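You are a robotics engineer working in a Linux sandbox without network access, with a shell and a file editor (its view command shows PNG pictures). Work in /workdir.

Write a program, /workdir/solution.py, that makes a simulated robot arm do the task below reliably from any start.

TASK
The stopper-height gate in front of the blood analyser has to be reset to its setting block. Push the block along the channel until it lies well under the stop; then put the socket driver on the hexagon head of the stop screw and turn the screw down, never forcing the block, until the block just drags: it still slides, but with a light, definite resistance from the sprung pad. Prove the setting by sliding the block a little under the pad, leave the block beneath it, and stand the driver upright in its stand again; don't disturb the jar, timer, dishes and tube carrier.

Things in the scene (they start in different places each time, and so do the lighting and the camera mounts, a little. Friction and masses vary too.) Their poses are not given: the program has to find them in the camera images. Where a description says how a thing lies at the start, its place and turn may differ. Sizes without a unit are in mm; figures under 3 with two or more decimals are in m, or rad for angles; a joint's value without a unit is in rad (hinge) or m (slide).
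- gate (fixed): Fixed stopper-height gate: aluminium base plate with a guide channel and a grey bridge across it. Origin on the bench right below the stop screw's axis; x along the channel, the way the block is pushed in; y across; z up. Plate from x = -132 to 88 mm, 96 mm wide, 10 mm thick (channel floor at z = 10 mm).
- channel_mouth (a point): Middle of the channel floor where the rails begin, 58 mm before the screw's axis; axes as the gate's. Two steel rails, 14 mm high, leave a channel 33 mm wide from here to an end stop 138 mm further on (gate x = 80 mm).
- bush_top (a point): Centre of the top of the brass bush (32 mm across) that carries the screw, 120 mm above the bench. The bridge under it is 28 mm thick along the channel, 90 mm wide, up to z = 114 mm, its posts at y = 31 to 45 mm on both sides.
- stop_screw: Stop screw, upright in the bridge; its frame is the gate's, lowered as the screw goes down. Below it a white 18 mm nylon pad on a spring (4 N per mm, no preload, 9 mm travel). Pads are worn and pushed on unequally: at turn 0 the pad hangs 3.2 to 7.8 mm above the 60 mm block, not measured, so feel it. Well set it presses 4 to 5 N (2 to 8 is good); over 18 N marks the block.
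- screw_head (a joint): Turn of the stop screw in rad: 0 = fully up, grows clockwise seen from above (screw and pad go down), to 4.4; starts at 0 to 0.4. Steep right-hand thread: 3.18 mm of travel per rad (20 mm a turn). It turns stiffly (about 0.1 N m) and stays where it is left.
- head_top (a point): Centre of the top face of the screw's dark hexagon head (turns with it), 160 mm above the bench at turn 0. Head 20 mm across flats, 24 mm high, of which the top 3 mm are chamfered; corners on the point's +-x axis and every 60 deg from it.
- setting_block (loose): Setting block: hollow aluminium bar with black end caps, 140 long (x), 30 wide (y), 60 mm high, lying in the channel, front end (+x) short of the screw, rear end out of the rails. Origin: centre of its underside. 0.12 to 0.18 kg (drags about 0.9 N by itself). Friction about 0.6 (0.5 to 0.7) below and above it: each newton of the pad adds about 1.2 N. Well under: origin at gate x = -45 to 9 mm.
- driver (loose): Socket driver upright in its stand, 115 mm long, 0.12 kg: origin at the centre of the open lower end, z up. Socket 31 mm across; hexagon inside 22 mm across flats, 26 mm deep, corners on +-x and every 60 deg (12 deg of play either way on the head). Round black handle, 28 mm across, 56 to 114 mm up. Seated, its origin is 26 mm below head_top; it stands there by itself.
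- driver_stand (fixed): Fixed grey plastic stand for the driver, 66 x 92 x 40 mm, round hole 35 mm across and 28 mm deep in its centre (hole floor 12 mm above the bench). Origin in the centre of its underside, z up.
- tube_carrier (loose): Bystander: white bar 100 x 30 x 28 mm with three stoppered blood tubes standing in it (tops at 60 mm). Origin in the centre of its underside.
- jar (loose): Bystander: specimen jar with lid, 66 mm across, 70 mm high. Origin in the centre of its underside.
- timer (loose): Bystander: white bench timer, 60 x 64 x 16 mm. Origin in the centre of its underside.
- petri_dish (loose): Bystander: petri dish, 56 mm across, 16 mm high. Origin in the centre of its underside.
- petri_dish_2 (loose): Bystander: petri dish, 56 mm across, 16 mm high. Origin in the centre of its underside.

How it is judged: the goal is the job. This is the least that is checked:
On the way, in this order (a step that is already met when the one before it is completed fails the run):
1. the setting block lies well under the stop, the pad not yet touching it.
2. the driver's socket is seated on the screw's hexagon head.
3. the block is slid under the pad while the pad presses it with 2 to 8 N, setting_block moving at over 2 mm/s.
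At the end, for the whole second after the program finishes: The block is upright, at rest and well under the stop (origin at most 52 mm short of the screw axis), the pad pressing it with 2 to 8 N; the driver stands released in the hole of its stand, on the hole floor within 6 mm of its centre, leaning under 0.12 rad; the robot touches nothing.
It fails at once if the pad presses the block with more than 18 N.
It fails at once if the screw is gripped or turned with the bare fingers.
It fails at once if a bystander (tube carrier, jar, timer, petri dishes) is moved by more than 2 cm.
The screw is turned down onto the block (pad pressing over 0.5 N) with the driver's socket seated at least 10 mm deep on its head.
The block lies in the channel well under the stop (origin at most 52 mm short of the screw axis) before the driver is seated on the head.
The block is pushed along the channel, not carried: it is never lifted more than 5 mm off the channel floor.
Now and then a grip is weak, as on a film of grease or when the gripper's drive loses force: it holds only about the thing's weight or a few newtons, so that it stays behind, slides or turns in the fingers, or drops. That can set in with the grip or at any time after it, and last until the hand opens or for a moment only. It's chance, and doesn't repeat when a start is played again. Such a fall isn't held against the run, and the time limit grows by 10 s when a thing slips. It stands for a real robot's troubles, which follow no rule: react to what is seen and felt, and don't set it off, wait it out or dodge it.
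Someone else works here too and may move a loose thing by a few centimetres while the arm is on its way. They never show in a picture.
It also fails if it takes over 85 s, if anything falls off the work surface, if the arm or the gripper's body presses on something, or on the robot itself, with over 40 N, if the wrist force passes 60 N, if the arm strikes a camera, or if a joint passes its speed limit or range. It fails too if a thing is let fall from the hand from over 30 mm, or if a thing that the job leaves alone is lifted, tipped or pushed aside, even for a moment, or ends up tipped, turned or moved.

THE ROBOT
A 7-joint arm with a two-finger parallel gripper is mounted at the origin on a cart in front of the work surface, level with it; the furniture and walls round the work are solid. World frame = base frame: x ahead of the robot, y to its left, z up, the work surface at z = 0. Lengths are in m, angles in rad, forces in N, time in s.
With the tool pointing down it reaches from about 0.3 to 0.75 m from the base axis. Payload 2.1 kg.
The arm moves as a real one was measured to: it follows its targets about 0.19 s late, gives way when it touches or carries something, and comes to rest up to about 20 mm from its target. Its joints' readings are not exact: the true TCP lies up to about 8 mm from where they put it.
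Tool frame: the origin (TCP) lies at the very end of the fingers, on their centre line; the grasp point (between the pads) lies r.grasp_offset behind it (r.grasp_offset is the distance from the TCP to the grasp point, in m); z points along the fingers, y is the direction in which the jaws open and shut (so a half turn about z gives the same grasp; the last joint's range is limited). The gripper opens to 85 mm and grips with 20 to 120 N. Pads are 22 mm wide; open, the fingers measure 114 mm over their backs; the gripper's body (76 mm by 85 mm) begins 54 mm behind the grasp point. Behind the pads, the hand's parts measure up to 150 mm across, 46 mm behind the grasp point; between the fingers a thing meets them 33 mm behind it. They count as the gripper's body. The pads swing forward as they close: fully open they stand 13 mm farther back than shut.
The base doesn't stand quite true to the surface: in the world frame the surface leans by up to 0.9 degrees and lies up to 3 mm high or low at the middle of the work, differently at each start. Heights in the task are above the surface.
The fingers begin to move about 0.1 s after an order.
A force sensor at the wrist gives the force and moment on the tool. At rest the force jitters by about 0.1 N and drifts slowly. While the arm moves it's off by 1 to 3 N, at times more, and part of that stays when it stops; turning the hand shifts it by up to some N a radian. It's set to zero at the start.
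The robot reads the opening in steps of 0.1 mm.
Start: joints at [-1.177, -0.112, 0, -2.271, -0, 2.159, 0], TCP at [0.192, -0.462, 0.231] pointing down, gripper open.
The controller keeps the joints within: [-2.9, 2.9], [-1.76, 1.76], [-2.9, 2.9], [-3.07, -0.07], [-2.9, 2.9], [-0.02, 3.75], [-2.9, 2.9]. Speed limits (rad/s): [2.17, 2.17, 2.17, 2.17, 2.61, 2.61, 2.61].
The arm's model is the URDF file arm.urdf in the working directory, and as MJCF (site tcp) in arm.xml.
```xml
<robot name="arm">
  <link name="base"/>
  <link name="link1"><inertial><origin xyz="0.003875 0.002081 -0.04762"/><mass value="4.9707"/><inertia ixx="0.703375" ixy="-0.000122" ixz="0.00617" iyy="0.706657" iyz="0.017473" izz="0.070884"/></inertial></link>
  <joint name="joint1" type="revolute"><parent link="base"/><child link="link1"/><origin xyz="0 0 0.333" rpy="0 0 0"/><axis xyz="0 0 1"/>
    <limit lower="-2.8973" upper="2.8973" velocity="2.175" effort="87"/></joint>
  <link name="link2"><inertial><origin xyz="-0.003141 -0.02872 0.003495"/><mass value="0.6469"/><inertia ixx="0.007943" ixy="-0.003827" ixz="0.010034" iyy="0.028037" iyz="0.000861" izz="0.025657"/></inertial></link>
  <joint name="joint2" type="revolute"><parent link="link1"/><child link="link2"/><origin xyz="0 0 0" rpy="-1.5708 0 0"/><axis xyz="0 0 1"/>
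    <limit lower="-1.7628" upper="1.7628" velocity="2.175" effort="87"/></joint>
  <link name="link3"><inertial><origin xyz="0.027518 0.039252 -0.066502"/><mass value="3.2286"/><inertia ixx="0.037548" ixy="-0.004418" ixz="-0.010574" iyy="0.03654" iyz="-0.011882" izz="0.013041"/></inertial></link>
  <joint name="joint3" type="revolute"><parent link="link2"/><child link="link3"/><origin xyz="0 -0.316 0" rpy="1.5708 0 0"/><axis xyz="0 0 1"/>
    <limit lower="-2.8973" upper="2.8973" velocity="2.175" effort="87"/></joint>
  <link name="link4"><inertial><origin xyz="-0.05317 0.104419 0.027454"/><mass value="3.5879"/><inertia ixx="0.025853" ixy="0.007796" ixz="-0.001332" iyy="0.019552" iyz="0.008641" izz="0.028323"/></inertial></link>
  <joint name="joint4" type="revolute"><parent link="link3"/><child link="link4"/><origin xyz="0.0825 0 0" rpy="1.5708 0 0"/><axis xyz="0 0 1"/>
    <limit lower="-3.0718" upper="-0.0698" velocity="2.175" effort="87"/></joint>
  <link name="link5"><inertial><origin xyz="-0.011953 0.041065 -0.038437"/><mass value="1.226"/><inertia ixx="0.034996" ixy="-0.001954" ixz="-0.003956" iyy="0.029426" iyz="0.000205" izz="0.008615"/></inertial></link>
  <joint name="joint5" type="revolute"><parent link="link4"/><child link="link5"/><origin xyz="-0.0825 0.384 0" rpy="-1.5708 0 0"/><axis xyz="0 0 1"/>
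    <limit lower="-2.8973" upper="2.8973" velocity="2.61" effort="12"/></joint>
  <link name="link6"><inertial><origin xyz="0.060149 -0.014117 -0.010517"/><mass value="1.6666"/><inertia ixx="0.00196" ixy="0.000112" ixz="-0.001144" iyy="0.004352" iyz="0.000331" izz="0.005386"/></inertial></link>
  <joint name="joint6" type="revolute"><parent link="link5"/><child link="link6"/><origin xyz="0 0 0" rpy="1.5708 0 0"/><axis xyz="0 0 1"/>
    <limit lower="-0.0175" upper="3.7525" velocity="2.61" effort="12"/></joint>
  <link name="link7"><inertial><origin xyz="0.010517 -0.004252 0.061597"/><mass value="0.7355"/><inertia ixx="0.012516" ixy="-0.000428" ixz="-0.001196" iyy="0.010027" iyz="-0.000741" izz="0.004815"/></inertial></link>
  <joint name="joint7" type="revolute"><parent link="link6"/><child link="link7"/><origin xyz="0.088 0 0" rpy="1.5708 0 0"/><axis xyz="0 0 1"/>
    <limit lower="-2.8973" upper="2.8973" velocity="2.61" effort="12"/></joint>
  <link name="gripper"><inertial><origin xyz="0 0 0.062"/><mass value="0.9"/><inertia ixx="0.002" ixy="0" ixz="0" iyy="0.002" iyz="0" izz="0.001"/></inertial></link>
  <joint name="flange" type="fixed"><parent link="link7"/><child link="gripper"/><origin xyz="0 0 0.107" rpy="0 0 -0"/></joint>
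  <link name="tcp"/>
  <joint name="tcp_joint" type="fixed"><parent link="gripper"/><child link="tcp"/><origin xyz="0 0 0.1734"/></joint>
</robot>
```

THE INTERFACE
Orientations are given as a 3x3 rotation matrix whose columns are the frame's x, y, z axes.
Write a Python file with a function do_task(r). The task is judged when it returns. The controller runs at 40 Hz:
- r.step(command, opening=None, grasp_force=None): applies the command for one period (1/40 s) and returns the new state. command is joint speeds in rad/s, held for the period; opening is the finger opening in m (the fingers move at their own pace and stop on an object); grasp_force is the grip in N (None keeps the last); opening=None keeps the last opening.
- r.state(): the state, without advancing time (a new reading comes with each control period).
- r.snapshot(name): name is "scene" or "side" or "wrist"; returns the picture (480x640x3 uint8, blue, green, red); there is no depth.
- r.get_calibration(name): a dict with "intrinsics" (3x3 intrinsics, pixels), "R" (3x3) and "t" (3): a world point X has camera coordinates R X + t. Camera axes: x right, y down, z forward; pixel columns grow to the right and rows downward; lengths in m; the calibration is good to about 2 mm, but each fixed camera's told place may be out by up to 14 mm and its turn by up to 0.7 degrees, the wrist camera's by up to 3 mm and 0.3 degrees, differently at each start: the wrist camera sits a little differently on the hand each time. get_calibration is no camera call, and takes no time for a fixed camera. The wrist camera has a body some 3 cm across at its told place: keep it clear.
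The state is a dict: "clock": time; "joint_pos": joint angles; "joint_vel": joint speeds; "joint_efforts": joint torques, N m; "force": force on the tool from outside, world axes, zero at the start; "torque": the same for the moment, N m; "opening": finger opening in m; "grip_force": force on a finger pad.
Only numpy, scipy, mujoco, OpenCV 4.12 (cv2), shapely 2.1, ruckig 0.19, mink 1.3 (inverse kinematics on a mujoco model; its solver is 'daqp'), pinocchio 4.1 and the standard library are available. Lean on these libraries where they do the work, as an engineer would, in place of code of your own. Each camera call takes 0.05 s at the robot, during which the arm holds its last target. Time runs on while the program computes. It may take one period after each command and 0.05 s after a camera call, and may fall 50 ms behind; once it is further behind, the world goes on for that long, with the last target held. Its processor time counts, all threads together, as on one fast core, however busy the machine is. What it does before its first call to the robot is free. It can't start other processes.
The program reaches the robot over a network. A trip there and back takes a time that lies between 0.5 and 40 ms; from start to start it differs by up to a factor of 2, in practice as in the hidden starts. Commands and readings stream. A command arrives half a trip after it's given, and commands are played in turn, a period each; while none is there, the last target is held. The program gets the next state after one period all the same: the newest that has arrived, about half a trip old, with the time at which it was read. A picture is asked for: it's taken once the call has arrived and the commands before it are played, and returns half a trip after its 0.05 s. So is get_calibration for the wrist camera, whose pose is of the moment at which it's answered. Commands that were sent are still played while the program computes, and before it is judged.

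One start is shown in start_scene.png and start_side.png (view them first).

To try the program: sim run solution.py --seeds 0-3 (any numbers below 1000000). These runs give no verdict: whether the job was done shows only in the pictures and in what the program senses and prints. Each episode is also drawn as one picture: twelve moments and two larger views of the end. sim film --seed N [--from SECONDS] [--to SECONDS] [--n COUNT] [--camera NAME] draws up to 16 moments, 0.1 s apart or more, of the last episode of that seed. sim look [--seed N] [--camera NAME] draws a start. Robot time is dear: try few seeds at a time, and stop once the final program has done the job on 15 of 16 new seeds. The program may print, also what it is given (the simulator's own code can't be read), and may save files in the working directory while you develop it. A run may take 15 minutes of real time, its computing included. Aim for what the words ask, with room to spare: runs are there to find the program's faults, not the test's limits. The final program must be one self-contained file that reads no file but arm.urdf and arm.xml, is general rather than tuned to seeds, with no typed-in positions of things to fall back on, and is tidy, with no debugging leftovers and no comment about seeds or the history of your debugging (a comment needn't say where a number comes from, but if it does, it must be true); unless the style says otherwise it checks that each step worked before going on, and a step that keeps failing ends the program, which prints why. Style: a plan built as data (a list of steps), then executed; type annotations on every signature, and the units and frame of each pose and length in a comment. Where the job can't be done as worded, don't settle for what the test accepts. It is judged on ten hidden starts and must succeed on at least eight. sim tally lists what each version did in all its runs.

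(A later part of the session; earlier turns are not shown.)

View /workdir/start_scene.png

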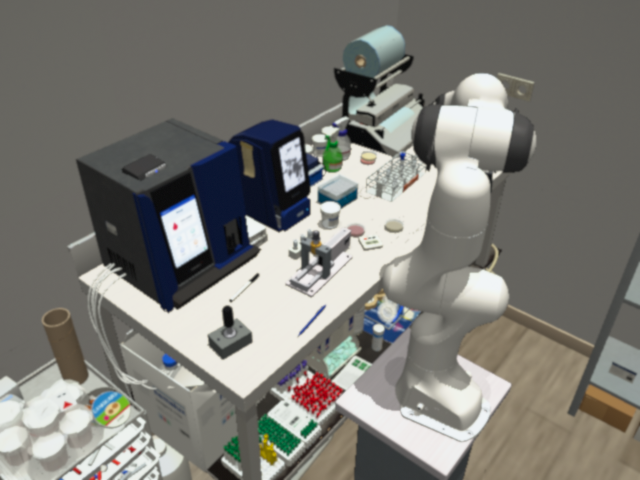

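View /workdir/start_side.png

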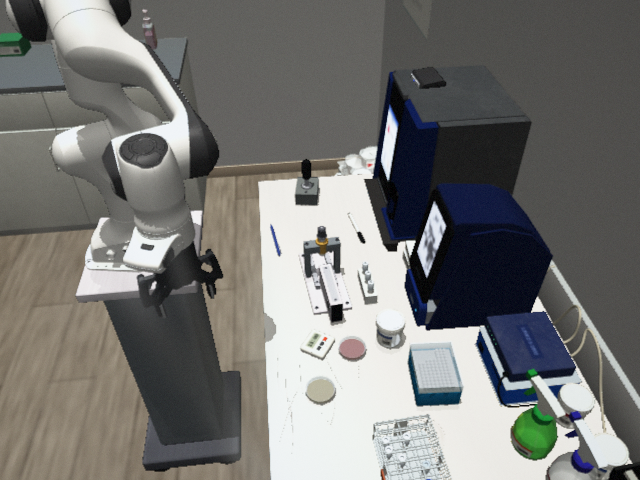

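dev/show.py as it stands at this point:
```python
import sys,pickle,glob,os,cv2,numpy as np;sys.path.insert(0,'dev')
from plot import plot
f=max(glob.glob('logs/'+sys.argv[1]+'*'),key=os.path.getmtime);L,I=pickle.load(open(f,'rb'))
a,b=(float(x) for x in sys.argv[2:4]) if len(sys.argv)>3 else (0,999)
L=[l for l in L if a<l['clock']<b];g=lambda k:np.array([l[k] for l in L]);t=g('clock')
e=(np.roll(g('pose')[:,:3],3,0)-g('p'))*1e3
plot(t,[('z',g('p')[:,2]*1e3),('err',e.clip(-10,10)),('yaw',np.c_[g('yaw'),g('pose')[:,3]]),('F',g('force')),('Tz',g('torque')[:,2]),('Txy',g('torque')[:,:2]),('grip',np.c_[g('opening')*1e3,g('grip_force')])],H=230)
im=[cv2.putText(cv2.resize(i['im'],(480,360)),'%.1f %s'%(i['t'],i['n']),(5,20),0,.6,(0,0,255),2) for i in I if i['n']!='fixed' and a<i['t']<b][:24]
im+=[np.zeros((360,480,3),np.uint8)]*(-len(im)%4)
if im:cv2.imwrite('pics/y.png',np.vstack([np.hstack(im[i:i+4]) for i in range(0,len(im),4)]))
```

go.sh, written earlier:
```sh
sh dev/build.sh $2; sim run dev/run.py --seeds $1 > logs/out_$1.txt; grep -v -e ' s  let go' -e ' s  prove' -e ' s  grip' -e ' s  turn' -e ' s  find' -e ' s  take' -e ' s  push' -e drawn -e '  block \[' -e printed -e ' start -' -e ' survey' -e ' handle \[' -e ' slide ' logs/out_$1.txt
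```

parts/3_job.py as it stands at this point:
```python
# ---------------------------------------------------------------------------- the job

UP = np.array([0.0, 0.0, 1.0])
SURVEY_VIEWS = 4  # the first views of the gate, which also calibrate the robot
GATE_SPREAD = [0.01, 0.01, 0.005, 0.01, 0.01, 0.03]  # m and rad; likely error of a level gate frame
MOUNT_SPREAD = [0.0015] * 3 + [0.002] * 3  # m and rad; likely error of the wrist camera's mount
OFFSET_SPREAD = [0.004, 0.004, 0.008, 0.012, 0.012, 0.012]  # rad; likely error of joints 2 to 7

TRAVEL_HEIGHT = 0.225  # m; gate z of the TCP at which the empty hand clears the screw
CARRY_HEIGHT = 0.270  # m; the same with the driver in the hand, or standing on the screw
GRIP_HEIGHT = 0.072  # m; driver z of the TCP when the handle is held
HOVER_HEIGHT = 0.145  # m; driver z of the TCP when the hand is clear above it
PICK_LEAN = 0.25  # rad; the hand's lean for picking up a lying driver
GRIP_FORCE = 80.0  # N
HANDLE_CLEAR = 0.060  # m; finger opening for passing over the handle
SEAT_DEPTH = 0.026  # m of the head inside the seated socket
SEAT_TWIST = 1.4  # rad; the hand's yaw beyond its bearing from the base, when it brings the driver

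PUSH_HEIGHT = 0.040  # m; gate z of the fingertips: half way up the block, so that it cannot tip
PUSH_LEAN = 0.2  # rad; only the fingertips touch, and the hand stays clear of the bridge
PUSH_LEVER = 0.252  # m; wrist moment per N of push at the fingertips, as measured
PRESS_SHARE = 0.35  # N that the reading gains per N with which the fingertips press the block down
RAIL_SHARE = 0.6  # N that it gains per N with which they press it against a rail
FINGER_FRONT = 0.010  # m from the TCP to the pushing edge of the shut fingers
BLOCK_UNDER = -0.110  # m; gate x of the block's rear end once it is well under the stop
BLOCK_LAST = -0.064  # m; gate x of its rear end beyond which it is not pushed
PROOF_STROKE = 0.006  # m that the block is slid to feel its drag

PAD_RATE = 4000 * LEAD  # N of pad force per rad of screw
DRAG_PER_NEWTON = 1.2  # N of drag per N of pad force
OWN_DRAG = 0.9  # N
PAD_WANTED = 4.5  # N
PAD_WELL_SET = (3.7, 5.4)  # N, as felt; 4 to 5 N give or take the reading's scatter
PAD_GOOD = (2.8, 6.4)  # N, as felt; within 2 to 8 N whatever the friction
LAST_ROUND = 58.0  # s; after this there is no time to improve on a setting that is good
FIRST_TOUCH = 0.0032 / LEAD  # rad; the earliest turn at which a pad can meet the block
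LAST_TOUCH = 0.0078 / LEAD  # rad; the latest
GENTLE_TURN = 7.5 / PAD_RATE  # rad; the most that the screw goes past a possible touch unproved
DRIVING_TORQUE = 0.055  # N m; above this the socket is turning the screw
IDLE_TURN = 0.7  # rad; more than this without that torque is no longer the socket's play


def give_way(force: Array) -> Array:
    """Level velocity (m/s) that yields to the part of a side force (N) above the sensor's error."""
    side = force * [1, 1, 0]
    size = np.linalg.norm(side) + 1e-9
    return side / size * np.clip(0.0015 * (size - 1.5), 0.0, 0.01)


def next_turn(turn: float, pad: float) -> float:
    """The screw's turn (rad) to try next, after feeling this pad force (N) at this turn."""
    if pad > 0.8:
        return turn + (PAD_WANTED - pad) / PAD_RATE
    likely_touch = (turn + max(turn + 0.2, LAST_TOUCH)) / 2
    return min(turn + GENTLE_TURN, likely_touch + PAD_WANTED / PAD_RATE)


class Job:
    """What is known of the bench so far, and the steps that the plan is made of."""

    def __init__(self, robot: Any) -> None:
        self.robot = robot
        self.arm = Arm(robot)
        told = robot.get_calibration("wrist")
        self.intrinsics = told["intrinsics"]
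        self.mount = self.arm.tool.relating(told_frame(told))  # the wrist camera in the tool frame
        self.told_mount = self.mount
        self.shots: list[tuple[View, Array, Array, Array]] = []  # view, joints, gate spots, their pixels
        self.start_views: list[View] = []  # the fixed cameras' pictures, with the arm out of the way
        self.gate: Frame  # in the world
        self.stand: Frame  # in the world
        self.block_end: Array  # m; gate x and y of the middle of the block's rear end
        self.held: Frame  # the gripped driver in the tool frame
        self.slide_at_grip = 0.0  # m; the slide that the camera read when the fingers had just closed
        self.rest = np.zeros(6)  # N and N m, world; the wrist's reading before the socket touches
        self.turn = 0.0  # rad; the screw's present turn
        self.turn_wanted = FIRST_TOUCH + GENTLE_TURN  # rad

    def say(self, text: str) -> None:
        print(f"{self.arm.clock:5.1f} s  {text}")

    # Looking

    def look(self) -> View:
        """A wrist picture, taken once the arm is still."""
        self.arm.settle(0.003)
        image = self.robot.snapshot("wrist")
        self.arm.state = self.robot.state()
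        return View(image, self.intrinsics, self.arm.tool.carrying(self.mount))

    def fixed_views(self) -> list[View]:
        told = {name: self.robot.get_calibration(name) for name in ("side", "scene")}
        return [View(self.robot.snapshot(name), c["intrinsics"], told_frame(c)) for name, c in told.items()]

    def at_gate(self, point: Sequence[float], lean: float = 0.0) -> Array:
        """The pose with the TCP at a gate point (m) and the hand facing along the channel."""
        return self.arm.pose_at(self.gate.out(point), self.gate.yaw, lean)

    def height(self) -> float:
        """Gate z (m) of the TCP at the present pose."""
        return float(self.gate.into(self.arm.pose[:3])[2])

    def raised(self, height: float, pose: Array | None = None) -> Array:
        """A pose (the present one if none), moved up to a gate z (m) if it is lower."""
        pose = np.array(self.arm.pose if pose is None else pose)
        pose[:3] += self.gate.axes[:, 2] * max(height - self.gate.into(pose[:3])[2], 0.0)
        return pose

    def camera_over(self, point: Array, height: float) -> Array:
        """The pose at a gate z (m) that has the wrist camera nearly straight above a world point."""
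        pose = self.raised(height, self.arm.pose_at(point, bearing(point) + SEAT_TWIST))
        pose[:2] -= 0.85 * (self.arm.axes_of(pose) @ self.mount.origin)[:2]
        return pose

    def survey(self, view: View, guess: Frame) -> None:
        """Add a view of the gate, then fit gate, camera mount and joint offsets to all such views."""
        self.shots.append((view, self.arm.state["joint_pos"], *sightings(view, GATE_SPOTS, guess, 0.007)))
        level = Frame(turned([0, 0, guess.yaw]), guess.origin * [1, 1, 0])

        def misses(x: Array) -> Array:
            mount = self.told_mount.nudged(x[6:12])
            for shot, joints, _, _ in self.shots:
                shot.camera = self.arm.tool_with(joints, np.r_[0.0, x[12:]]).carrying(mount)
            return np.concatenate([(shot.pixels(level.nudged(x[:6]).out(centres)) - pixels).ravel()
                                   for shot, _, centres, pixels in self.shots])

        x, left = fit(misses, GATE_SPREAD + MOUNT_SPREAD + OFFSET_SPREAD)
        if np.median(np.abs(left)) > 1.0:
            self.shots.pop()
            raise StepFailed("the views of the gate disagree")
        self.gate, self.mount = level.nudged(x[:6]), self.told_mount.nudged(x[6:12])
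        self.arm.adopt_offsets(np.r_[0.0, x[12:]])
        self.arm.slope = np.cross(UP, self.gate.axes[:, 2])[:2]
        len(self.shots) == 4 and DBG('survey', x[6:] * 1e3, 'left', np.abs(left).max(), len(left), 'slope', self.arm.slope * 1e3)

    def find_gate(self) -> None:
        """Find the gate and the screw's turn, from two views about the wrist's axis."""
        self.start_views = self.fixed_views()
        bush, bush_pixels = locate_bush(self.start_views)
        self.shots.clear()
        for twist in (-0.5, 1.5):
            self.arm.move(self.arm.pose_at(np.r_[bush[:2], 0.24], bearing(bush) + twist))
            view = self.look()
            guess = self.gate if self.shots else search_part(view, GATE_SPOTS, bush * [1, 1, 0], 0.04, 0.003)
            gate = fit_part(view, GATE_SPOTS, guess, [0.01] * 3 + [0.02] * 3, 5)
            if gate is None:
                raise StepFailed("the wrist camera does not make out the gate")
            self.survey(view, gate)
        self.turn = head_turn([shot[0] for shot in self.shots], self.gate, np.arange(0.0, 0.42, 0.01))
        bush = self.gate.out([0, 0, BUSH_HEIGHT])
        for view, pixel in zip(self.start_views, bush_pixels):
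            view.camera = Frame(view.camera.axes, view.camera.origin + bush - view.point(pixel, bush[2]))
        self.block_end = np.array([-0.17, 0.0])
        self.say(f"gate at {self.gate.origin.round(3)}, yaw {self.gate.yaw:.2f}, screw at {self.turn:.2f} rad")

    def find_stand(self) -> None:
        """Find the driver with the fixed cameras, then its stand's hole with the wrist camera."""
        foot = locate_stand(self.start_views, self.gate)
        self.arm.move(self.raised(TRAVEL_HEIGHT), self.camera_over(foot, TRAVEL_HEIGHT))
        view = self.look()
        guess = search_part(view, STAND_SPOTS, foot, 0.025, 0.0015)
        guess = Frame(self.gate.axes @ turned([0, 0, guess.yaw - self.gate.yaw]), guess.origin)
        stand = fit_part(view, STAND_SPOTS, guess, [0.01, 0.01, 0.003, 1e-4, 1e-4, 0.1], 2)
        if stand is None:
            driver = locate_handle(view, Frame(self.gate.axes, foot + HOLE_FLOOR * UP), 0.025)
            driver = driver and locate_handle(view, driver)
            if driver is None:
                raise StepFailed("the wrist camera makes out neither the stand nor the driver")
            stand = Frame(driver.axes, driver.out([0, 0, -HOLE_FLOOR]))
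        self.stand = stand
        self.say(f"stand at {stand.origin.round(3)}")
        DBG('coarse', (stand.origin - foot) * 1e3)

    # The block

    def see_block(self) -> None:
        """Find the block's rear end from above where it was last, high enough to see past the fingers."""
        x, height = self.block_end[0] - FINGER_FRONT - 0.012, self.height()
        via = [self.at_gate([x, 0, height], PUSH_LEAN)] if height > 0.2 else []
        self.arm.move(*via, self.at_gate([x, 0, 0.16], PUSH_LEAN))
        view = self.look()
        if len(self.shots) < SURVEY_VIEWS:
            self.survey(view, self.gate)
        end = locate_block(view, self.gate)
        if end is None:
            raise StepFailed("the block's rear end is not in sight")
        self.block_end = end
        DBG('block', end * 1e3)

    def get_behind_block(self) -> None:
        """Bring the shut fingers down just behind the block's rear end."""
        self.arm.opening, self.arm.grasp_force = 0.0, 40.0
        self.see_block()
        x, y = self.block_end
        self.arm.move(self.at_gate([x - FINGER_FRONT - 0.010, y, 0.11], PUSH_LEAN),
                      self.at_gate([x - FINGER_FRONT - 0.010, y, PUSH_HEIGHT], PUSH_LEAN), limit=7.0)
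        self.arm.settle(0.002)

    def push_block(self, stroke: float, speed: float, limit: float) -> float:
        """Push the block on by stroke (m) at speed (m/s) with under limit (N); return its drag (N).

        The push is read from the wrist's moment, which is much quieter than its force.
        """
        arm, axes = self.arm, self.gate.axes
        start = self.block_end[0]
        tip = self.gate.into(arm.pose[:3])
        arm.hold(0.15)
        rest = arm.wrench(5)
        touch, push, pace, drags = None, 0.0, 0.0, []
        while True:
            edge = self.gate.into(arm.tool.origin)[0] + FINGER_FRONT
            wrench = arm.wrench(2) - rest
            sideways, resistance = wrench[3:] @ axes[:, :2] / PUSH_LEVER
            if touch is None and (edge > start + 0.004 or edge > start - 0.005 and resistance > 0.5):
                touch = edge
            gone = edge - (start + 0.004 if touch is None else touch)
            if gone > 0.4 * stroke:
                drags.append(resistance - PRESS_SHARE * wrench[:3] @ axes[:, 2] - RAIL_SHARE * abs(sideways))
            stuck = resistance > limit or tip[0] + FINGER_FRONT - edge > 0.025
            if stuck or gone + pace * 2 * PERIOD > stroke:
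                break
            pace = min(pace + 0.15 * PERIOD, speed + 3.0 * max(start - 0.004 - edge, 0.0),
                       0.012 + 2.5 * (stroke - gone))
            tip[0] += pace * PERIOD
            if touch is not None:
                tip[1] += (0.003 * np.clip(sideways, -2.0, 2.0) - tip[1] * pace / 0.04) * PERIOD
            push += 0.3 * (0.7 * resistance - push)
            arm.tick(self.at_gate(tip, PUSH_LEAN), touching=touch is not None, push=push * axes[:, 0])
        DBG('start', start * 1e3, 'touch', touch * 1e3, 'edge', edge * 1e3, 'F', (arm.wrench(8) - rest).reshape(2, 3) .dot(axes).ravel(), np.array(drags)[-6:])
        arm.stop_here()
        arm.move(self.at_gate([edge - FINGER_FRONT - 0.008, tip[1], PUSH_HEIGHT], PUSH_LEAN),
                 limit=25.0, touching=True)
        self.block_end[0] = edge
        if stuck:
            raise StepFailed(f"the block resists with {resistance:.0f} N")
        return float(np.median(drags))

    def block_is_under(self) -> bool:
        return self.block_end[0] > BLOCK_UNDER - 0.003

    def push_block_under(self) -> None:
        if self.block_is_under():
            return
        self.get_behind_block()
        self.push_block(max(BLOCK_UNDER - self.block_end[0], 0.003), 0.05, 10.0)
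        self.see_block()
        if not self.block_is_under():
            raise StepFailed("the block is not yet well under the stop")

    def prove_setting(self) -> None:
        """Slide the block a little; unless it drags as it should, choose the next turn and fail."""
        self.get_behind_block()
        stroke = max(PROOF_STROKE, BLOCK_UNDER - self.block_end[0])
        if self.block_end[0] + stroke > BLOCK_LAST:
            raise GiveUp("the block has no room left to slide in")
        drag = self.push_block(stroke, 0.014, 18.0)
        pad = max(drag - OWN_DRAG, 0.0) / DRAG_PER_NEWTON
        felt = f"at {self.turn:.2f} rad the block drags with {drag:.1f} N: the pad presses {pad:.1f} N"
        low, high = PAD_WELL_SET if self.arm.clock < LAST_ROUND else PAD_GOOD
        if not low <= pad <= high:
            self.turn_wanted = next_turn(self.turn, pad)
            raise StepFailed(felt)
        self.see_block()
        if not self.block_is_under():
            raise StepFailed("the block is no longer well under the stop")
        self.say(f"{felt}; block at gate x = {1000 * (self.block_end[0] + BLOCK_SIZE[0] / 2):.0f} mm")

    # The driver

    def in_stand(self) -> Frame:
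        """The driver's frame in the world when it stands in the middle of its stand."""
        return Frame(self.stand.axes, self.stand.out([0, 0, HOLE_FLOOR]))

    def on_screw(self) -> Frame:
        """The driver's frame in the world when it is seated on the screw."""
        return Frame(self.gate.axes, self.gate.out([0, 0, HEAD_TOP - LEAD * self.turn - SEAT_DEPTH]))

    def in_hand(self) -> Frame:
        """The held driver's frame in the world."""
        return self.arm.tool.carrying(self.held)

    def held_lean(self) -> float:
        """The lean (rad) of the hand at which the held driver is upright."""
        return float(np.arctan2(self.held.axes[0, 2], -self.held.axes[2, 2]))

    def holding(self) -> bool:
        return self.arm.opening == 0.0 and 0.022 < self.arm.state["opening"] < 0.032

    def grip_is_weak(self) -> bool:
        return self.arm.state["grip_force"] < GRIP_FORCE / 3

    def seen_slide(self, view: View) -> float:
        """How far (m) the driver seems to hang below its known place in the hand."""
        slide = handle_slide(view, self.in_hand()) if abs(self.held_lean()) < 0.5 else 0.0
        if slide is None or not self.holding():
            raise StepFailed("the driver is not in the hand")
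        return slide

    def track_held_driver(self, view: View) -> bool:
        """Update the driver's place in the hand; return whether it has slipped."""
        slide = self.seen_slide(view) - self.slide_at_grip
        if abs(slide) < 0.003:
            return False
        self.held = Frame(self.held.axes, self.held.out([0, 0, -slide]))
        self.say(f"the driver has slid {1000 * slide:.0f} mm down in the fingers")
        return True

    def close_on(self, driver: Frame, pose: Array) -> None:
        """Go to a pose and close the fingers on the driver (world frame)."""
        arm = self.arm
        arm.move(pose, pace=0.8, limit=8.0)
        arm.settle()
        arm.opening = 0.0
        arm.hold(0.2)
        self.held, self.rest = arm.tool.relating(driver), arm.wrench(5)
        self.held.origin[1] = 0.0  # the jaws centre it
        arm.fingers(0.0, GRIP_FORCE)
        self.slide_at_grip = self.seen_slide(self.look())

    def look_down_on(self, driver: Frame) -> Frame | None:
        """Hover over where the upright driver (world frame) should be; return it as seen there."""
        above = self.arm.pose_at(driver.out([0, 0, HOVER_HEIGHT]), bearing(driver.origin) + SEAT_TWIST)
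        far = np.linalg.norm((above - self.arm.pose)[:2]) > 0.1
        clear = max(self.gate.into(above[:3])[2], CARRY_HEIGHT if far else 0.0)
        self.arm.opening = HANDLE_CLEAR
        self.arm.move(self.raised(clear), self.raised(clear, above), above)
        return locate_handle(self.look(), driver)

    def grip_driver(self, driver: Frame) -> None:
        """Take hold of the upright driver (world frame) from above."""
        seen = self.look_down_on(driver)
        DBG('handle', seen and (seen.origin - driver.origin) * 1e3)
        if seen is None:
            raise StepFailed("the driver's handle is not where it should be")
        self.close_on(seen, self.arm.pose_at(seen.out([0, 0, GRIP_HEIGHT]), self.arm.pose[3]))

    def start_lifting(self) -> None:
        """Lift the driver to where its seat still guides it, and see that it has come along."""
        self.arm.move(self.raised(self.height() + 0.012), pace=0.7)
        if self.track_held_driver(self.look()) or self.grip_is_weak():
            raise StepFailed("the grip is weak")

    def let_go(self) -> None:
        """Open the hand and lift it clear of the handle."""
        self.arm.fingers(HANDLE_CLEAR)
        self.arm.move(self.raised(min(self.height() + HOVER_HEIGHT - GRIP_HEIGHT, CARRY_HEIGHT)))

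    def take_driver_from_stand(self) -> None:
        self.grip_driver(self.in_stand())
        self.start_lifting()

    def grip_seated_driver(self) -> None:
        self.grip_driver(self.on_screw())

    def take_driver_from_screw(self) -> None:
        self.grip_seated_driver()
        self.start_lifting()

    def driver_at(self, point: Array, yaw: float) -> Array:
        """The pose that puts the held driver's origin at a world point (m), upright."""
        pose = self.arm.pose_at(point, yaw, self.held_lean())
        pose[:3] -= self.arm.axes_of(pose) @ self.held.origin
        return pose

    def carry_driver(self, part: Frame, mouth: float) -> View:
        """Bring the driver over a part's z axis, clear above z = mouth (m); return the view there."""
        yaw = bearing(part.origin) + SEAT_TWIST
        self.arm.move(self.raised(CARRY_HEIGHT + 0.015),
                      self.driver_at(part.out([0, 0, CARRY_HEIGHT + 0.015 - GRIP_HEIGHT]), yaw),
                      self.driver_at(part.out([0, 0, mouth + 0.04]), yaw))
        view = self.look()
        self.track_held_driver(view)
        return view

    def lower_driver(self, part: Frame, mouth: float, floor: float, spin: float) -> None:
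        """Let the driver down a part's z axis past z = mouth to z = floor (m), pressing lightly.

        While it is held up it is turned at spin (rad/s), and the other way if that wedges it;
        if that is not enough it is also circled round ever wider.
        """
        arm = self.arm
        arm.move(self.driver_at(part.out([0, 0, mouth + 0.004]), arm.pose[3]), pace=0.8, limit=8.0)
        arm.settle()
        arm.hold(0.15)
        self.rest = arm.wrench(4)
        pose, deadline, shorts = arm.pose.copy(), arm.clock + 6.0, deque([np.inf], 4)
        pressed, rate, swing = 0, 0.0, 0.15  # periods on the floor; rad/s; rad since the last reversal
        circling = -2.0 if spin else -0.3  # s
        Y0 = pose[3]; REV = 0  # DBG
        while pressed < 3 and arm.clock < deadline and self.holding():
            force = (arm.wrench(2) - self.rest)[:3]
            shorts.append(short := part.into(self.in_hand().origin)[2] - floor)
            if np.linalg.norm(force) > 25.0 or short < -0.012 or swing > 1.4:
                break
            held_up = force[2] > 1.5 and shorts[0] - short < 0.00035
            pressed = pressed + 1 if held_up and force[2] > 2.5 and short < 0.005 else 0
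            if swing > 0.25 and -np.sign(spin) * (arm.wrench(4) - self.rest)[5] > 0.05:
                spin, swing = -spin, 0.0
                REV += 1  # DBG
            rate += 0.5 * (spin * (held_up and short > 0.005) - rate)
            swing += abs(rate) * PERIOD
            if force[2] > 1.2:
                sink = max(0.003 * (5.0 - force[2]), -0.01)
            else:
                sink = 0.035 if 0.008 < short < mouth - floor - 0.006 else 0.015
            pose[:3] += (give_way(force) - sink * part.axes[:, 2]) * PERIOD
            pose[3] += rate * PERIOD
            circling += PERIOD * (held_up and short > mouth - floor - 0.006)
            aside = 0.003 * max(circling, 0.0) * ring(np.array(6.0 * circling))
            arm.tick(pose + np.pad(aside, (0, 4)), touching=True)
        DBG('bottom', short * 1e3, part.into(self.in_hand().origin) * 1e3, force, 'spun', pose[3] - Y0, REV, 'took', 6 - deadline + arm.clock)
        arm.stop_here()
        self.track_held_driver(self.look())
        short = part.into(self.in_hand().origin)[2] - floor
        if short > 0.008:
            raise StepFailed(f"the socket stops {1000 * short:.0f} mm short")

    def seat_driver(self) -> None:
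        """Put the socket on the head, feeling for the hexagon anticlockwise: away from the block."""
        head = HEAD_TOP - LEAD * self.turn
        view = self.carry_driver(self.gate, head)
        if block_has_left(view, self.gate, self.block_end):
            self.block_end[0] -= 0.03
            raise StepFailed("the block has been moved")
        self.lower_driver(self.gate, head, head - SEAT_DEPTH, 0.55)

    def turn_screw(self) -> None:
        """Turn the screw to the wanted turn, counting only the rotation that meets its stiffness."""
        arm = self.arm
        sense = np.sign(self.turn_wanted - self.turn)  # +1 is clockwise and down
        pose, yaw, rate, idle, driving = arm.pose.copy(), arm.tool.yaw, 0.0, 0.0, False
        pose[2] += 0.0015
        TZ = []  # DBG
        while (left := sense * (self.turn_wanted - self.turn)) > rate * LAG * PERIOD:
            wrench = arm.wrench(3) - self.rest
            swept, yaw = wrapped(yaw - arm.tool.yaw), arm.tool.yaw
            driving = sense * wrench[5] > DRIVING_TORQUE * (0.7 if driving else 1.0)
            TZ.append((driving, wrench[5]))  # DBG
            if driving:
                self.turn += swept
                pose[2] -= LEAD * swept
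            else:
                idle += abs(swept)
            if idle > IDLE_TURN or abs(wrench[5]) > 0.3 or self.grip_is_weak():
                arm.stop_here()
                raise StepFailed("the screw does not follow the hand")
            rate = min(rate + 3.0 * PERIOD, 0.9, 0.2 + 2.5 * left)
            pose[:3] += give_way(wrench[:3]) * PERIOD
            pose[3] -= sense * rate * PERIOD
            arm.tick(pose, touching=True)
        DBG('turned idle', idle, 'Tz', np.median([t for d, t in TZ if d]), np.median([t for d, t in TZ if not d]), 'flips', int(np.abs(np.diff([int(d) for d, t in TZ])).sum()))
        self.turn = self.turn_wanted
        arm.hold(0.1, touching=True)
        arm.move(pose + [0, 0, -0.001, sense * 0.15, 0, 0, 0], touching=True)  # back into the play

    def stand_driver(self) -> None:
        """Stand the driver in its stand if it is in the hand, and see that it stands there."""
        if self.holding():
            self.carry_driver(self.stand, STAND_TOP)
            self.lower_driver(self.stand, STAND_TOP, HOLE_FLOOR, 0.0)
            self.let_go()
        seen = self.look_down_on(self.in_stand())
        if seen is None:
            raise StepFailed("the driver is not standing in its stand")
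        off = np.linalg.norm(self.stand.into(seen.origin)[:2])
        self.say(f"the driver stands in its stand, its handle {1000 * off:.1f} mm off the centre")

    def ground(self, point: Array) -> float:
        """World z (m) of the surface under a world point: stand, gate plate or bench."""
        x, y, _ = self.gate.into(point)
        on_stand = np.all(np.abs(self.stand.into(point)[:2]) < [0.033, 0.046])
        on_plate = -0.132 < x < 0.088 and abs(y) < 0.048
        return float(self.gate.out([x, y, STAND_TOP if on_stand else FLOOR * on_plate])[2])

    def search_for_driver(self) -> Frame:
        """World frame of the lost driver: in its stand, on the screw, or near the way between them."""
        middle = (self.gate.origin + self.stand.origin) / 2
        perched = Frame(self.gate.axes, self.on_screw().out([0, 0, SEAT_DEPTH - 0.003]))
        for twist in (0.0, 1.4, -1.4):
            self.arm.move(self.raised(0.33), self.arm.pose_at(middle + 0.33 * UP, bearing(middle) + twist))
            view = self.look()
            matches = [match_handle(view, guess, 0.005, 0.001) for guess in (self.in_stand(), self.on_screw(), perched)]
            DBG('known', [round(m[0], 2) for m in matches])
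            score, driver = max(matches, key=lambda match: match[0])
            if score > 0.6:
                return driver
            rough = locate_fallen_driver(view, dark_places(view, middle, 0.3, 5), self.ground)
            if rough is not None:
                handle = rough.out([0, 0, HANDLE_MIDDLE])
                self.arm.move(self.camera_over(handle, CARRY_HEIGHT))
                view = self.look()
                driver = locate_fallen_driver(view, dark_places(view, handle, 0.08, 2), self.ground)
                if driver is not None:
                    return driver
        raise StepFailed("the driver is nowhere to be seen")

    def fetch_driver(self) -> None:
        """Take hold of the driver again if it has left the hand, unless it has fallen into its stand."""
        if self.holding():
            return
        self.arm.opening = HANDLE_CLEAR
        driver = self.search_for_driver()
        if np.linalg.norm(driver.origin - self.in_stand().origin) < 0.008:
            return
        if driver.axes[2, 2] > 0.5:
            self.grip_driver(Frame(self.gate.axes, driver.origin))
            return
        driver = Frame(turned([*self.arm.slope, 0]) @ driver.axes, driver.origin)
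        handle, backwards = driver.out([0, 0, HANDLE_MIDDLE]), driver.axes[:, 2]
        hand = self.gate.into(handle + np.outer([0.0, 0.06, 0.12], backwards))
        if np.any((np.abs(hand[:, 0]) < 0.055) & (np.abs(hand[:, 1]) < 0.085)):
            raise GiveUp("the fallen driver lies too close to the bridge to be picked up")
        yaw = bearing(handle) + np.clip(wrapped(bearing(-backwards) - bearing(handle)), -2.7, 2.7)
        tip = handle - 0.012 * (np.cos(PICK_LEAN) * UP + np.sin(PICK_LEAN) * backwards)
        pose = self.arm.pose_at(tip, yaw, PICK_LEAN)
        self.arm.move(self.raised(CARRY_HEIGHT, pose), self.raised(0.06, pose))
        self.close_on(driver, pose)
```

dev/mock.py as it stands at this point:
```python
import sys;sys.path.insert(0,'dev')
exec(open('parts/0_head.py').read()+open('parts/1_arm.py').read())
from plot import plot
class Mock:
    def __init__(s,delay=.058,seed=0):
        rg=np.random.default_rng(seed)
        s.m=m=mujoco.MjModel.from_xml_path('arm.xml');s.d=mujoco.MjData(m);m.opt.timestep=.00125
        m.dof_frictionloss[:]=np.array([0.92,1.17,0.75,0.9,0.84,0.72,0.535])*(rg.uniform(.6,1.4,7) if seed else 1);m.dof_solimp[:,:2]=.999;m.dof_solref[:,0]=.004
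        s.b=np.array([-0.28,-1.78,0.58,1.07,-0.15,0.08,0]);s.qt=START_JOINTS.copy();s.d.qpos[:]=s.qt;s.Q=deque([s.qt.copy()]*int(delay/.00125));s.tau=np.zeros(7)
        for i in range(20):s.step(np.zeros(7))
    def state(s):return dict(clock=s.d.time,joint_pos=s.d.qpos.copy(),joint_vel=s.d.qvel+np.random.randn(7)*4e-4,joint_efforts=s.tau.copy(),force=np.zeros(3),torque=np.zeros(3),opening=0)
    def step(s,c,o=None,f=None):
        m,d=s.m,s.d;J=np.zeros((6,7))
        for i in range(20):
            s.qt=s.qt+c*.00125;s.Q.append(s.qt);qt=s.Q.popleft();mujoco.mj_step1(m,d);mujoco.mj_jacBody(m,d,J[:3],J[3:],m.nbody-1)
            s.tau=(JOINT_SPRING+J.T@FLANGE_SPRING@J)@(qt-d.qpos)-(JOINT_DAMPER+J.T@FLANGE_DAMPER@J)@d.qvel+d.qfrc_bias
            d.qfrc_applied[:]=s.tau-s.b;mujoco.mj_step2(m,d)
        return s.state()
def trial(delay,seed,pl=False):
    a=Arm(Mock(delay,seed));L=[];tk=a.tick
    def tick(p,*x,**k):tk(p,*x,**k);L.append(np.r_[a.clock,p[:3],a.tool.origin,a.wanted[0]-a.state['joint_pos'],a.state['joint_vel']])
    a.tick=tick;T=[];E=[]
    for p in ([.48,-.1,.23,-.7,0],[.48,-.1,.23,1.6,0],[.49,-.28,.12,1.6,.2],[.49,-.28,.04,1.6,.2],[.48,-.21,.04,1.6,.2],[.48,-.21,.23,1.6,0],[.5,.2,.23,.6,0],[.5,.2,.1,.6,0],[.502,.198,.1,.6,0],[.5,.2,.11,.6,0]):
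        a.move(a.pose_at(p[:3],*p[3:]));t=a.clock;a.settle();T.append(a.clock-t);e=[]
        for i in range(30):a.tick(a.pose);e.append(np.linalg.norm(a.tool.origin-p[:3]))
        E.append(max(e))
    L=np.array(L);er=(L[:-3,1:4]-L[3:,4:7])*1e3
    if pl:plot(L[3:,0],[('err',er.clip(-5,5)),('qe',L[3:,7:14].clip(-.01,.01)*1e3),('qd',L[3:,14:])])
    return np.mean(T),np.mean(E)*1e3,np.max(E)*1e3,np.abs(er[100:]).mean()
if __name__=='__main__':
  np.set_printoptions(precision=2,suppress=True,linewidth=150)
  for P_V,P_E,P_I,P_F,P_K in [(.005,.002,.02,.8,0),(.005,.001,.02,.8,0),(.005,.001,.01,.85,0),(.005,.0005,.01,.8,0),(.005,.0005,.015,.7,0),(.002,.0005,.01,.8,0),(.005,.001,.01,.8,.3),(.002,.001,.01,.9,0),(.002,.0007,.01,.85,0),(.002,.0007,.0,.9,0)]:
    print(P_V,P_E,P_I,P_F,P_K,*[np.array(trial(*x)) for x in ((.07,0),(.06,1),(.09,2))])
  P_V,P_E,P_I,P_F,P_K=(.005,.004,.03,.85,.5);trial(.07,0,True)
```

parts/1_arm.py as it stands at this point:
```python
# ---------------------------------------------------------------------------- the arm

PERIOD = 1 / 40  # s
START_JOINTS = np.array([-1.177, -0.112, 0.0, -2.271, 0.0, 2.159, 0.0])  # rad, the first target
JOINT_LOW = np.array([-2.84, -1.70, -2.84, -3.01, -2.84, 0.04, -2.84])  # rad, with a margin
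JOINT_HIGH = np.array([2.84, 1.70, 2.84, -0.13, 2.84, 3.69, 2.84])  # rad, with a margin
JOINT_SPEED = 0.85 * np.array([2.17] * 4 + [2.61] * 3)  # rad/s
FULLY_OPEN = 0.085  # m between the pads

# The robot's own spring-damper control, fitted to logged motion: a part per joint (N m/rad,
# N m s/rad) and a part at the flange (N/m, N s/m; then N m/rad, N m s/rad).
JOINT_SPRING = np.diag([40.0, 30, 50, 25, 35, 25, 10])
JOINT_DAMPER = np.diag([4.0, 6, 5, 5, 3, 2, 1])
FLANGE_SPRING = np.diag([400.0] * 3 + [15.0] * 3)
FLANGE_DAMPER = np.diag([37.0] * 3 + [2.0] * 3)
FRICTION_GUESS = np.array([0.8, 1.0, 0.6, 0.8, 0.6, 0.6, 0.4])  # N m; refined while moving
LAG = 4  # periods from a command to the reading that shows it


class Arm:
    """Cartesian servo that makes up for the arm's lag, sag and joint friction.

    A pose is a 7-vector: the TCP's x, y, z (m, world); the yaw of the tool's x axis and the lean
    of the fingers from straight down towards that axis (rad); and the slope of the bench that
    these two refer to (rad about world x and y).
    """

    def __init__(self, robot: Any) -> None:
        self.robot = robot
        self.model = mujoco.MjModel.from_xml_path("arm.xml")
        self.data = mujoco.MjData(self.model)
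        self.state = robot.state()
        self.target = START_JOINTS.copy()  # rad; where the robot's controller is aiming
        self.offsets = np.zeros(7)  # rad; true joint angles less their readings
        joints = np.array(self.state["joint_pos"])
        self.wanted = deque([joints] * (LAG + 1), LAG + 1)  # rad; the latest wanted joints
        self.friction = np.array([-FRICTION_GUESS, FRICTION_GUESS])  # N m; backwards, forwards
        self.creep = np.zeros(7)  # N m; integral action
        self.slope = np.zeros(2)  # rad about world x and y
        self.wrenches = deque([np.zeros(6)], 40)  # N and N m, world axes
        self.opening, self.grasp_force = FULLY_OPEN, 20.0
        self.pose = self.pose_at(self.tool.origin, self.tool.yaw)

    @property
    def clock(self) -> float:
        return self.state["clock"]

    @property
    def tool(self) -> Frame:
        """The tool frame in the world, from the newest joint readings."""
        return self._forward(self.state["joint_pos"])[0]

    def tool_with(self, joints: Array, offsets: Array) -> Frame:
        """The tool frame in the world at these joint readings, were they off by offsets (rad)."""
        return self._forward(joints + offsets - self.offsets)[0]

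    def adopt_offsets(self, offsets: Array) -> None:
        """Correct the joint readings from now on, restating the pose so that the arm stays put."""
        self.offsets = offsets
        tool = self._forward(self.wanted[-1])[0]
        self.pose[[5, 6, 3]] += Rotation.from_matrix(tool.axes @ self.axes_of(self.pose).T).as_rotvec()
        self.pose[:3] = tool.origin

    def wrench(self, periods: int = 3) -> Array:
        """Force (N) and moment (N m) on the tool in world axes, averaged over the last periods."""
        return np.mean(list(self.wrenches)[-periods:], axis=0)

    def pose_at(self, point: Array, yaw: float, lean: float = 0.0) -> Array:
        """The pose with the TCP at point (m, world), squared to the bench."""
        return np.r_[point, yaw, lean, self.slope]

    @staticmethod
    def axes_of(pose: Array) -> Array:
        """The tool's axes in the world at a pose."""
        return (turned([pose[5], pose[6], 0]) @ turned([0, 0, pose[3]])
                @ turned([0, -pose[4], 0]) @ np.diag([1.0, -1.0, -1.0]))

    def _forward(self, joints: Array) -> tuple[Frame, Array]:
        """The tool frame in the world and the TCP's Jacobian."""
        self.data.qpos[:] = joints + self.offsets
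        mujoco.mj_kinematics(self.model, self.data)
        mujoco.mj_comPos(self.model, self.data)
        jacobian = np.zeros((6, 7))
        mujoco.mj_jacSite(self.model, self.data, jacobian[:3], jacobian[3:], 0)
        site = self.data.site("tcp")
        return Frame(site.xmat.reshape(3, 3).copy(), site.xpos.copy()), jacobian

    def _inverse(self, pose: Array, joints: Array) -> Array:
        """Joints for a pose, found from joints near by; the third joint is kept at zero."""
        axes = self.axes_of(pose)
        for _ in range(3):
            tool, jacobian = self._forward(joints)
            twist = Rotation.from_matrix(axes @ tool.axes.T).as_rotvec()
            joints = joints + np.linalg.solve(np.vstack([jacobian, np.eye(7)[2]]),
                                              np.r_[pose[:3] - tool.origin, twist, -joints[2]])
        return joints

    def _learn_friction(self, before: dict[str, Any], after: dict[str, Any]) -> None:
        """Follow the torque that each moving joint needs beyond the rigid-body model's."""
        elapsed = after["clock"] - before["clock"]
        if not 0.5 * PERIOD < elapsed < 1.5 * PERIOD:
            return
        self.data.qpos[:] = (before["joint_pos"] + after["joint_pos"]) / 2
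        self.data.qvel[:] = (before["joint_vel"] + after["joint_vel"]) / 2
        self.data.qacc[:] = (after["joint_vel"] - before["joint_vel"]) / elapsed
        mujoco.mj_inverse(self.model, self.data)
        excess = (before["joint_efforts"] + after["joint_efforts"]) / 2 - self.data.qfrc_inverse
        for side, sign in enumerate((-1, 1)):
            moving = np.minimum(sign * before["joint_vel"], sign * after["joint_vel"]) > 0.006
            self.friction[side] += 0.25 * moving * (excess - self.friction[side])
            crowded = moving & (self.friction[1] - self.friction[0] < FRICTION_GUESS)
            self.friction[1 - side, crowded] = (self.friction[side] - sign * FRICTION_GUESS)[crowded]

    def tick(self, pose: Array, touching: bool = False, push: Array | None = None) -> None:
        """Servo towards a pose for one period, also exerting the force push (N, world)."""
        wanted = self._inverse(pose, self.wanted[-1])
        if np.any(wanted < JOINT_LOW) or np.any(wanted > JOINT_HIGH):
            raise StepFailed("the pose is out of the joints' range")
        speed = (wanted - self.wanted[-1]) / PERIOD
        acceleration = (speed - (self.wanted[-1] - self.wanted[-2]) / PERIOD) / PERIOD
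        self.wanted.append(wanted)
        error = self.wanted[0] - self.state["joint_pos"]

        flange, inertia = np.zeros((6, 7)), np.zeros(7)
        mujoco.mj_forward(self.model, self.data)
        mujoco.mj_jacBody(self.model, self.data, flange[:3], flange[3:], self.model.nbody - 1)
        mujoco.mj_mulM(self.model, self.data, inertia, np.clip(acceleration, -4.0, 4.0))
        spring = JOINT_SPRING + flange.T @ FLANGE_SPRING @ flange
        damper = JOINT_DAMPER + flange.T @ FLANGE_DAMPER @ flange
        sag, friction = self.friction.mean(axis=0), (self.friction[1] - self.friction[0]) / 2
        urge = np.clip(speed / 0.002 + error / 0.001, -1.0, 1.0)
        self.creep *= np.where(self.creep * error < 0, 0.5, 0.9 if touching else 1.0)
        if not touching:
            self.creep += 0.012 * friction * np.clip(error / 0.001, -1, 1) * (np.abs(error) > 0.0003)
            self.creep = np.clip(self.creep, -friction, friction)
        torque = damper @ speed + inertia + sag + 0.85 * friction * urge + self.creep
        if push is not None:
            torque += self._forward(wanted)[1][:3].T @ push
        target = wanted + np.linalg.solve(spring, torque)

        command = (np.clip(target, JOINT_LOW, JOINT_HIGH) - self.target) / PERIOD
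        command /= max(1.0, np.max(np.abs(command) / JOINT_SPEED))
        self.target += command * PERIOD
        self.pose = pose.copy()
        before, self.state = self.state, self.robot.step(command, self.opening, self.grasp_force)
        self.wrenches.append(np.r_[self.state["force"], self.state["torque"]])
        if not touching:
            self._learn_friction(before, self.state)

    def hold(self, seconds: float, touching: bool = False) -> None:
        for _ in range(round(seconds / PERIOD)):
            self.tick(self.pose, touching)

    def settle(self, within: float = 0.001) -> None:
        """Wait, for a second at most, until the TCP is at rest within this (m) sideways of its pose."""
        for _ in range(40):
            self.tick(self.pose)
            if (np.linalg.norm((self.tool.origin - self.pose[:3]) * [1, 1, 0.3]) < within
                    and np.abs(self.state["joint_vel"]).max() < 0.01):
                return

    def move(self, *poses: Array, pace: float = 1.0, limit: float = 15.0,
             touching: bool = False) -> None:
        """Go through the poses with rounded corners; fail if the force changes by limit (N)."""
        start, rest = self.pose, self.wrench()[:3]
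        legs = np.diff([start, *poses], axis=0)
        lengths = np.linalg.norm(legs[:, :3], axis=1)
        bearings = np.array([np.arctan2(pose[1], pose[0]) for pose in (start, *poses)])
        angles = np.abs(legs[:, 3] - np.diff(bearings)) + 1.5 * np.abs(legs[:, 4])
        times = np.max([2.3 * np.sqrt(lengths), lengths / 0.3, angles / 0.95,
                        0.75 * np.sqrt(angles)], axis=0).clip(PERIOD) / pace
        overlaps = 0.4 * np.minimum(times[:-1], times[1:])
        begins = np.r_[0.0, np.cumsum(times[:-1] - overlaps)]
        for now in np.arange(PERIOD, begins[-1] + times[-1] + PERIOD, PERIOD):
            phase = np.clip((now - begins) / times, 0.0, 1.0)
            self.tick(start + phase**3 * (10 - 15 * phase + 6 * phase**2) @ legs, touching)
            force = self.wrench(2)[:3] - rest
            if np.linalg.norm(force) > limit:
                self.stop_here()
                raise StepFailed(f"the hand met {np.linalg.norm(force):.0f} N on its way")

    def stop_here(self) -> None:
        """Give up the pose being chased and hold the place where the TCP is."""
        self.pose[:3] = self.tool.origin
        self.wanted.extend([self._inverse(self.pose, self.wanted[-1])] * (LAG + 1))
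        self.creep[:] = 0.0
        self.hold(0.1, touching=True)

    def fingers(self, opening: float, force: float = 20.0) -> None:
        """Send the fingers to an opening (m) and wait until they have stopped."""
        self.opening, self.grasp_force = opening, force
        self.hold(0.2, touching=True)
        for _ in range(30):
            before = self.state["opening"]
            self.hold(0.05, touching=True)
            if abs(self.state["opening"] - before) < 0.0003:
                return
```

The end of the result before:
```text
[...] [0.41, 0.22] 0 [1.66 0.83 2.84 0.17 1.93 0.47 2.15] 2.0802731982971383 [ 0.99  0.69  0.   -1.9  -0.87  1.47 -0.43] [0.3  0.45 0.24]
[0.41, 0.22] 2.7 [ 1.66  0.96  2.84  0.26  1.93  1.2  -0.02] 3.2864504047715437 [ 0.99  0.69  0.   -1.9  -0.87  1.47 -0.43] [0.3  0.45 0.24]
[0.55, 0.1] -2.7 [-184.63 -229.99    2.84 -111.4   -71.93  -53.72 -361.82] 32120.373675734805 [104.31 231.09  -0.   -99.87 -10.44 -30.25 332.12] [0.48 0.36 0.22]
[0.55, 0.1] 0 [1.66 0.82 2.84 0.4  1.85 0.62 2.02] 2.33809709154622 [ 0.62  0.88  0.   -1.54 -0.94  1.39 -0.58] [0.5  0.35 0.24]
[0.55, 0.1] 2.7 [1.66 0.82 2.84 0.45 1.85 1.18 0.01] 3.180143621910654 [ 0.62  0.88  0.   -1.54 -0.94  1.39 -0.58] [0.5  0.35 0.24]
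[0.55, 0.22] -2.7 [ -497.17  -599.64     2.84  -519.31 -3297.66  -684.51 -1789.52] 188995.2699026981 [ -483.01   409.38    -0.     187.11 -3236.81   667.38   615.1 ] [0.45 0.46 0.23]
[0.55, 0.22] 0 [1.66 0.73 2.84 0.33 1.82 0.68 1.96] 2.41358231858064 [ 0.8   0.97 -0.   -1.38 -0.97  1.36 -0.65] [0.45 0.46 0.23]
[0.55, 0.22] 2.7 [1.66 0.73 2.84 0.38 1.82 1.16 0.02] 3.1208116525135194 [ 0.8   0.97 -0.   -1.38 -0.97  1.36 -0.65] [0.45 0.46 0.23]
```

```bash
cd /workdir; python3 - <<'E'
s=open('parts/3_job.py').read()
s=s.replace("-2.7, 2.7","-2.55, 2.55")
s=s.replace("""        self.arm.move(self.raised(CARRY_HEIGHT + 0.015),
                      self.driver_at(part.out([0, 0, CARRY_HEIGHT + 0.015 - GRIP_HEIGHT]), yaw),
                      self.driver_at(part.out([0, 0, mouth + 0.04]), yaw))
""","""        goal = self.driver_at(part.out([0, 0, mouth + 0.04]), yaw)
        over = self.raised(CARRY_HEIGHT + 0.015, goal)
        over[4] = self.arm.pose[4]  # any leaning over comes last, once the hand faces its final way
        self.arm.move(self.raised(CARRY_HEIGHT + 0.015), over, goal, pace=0.85)
""").replace("""        yaw = bearing(part.origin) + SEAT_TWIST
        goal = self.driver_at(part.out([0, 0, mouth + 0.04]), yaw)""","""        goal = self.driver_at(part.out([0, 0, mouth + 0.04]), bearing(part.origin) + SEAT_TWIST)""")
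open('parts/3_job.py','w').write(s)
s=open('parts/1_arm.py').read()
s=s.replace("""        legs = np.diff([start, *poses], axis=0)
""","""        path = [start]
        for pose, following in zip(poses, poses[1:]):
            if all(np.any(np.abs(pose - other) > SAME_POSE) for other in (path[-1], following)):
                path.append(pose)
        path.append(poses[-1])
        legs = np.diff(path, axis=0)
""").replace("""        bearings = np.array([np.arctan2(pose[1], pose[0]) for pose in (start, *poses)])
        angles = np.abs(legs[:, 3] - np.diff(bearings))""","""        angles = np.abs(legs[:, 3] - np.diff([bearing(pose) for pose in path]))""").replace("LAG = 4","SAME_POSE = np.array([0.005] * 3 + [0.05] * 4)  # m and rad; a corner this near another is skipped\nLAG = 4")
open('parts/1_arm.py','w').write(s)
E
cat > dev/x2.py <<'E'
_tk=Arm.tick;_n=[0]
def _tick(s,p,*a,**k):
    if _n[0]==0 and s.opening==0 and s.state['opening']>.022 and s.state['grip_force']>50:_n[0]=1;_n.append(p[:2].copy())
    if 1<=_n[0]<10 and np.linalg.norm(p[:2]-_n[1])>.045:
        _n[0]+=1;s.opening=.034;_tk(s,p,*a,**k);s.opening=0.
    else:_tk(s,p,*a,**k)
Arm.tick=_tick
del PLAN[5:]
E
sh dev/go.sh 8 dev/x2.py; python3 dev/show.py '' 14 90
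```

View /workdir/pics/y.png

```text
seed 8: ran (42.8 s, 0.88 s of it while the program computed)
  peaks (forces smoothed over 0.04 s; joint_speed as a share of its limit): {'wrist_N': 16.62, 'joint_speed': 0.69}
      4.3 s  gate at [ 0.44 -0.12  0.  ], yaw 1.64, screw at 0.08 rad
     12.7 s  stand at [ 0.45  0.22 -0.  ]
             coarse [-3.57 -2.58  1.79]
              handle fit 0.933
     15.7 s  seat the driver on the screw
     18.3 s  not yet: the driver is not in the hand
     18.3 s  fetch the driver if it has fallen
             known [0.28, 0.13, -0.05]
             socket 0.429 0.022
             fallen 0.995 [0.47 0.06 0.01] [ 0.46 -0.89  0.  ]
              handle fit 0.917
             socket 0.35 0.061
             fallen 0.997 [0.47 0.06 0.01] [ 0.43 -0.9   0.  ]
              handle fit 0.983
     24.5 s  not yet: the hand met 17 N on its way
     25.4 s  fetch the driver if it has fallen
             known [0.29, 0.13, -0.05]
             socket 0.395 0.009
             fallen 0.995 [0.47 0.06 0.01] [ 0.43 -0.9   0.  ]
              handle fit 0.917
             socket 0.472 0.077
             fallen 0.997 [0.47 0.06 0.01] [ 0.46 -0.89  0.  ]
              handle fit 0.983
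     33.0 s  not yet: the hand met 14 N on its way
     33.8 s  fetch the driver if it has fallen
             known [0.27, 0.14, -0.05]
             socket 0.328 0.016
             fallen 0.996 [0.47 0.06 0.01] [ 0.46 -0.89  0.  ]
              handle fit 0.917
             socket 0.45 0.081
             fallen 0.997 [0.47 0.06 0.01] [ 0.46 -0.89  0.  ]
              handle fit 1.0
     41.5 s  stopped: could not fetch the driver if it has fallen in 3 tries: the hand met 14 N on its way
    logs/9985_20840.pk
1 run
Traceback (most recent call last):
  File "/workdir/dev/show.py", line 3, in <module>
    f=max(glob.glob('logs/'+sys.argv[1]+'*'),key=os.path.getmtime);L,I=pickle.load(open(f,'rb'))
                                                                       ~~~~~~~~~~~^^^^^^^^^^^^^^
_pickle.UnpicklingError: unpickling stack underflow
```

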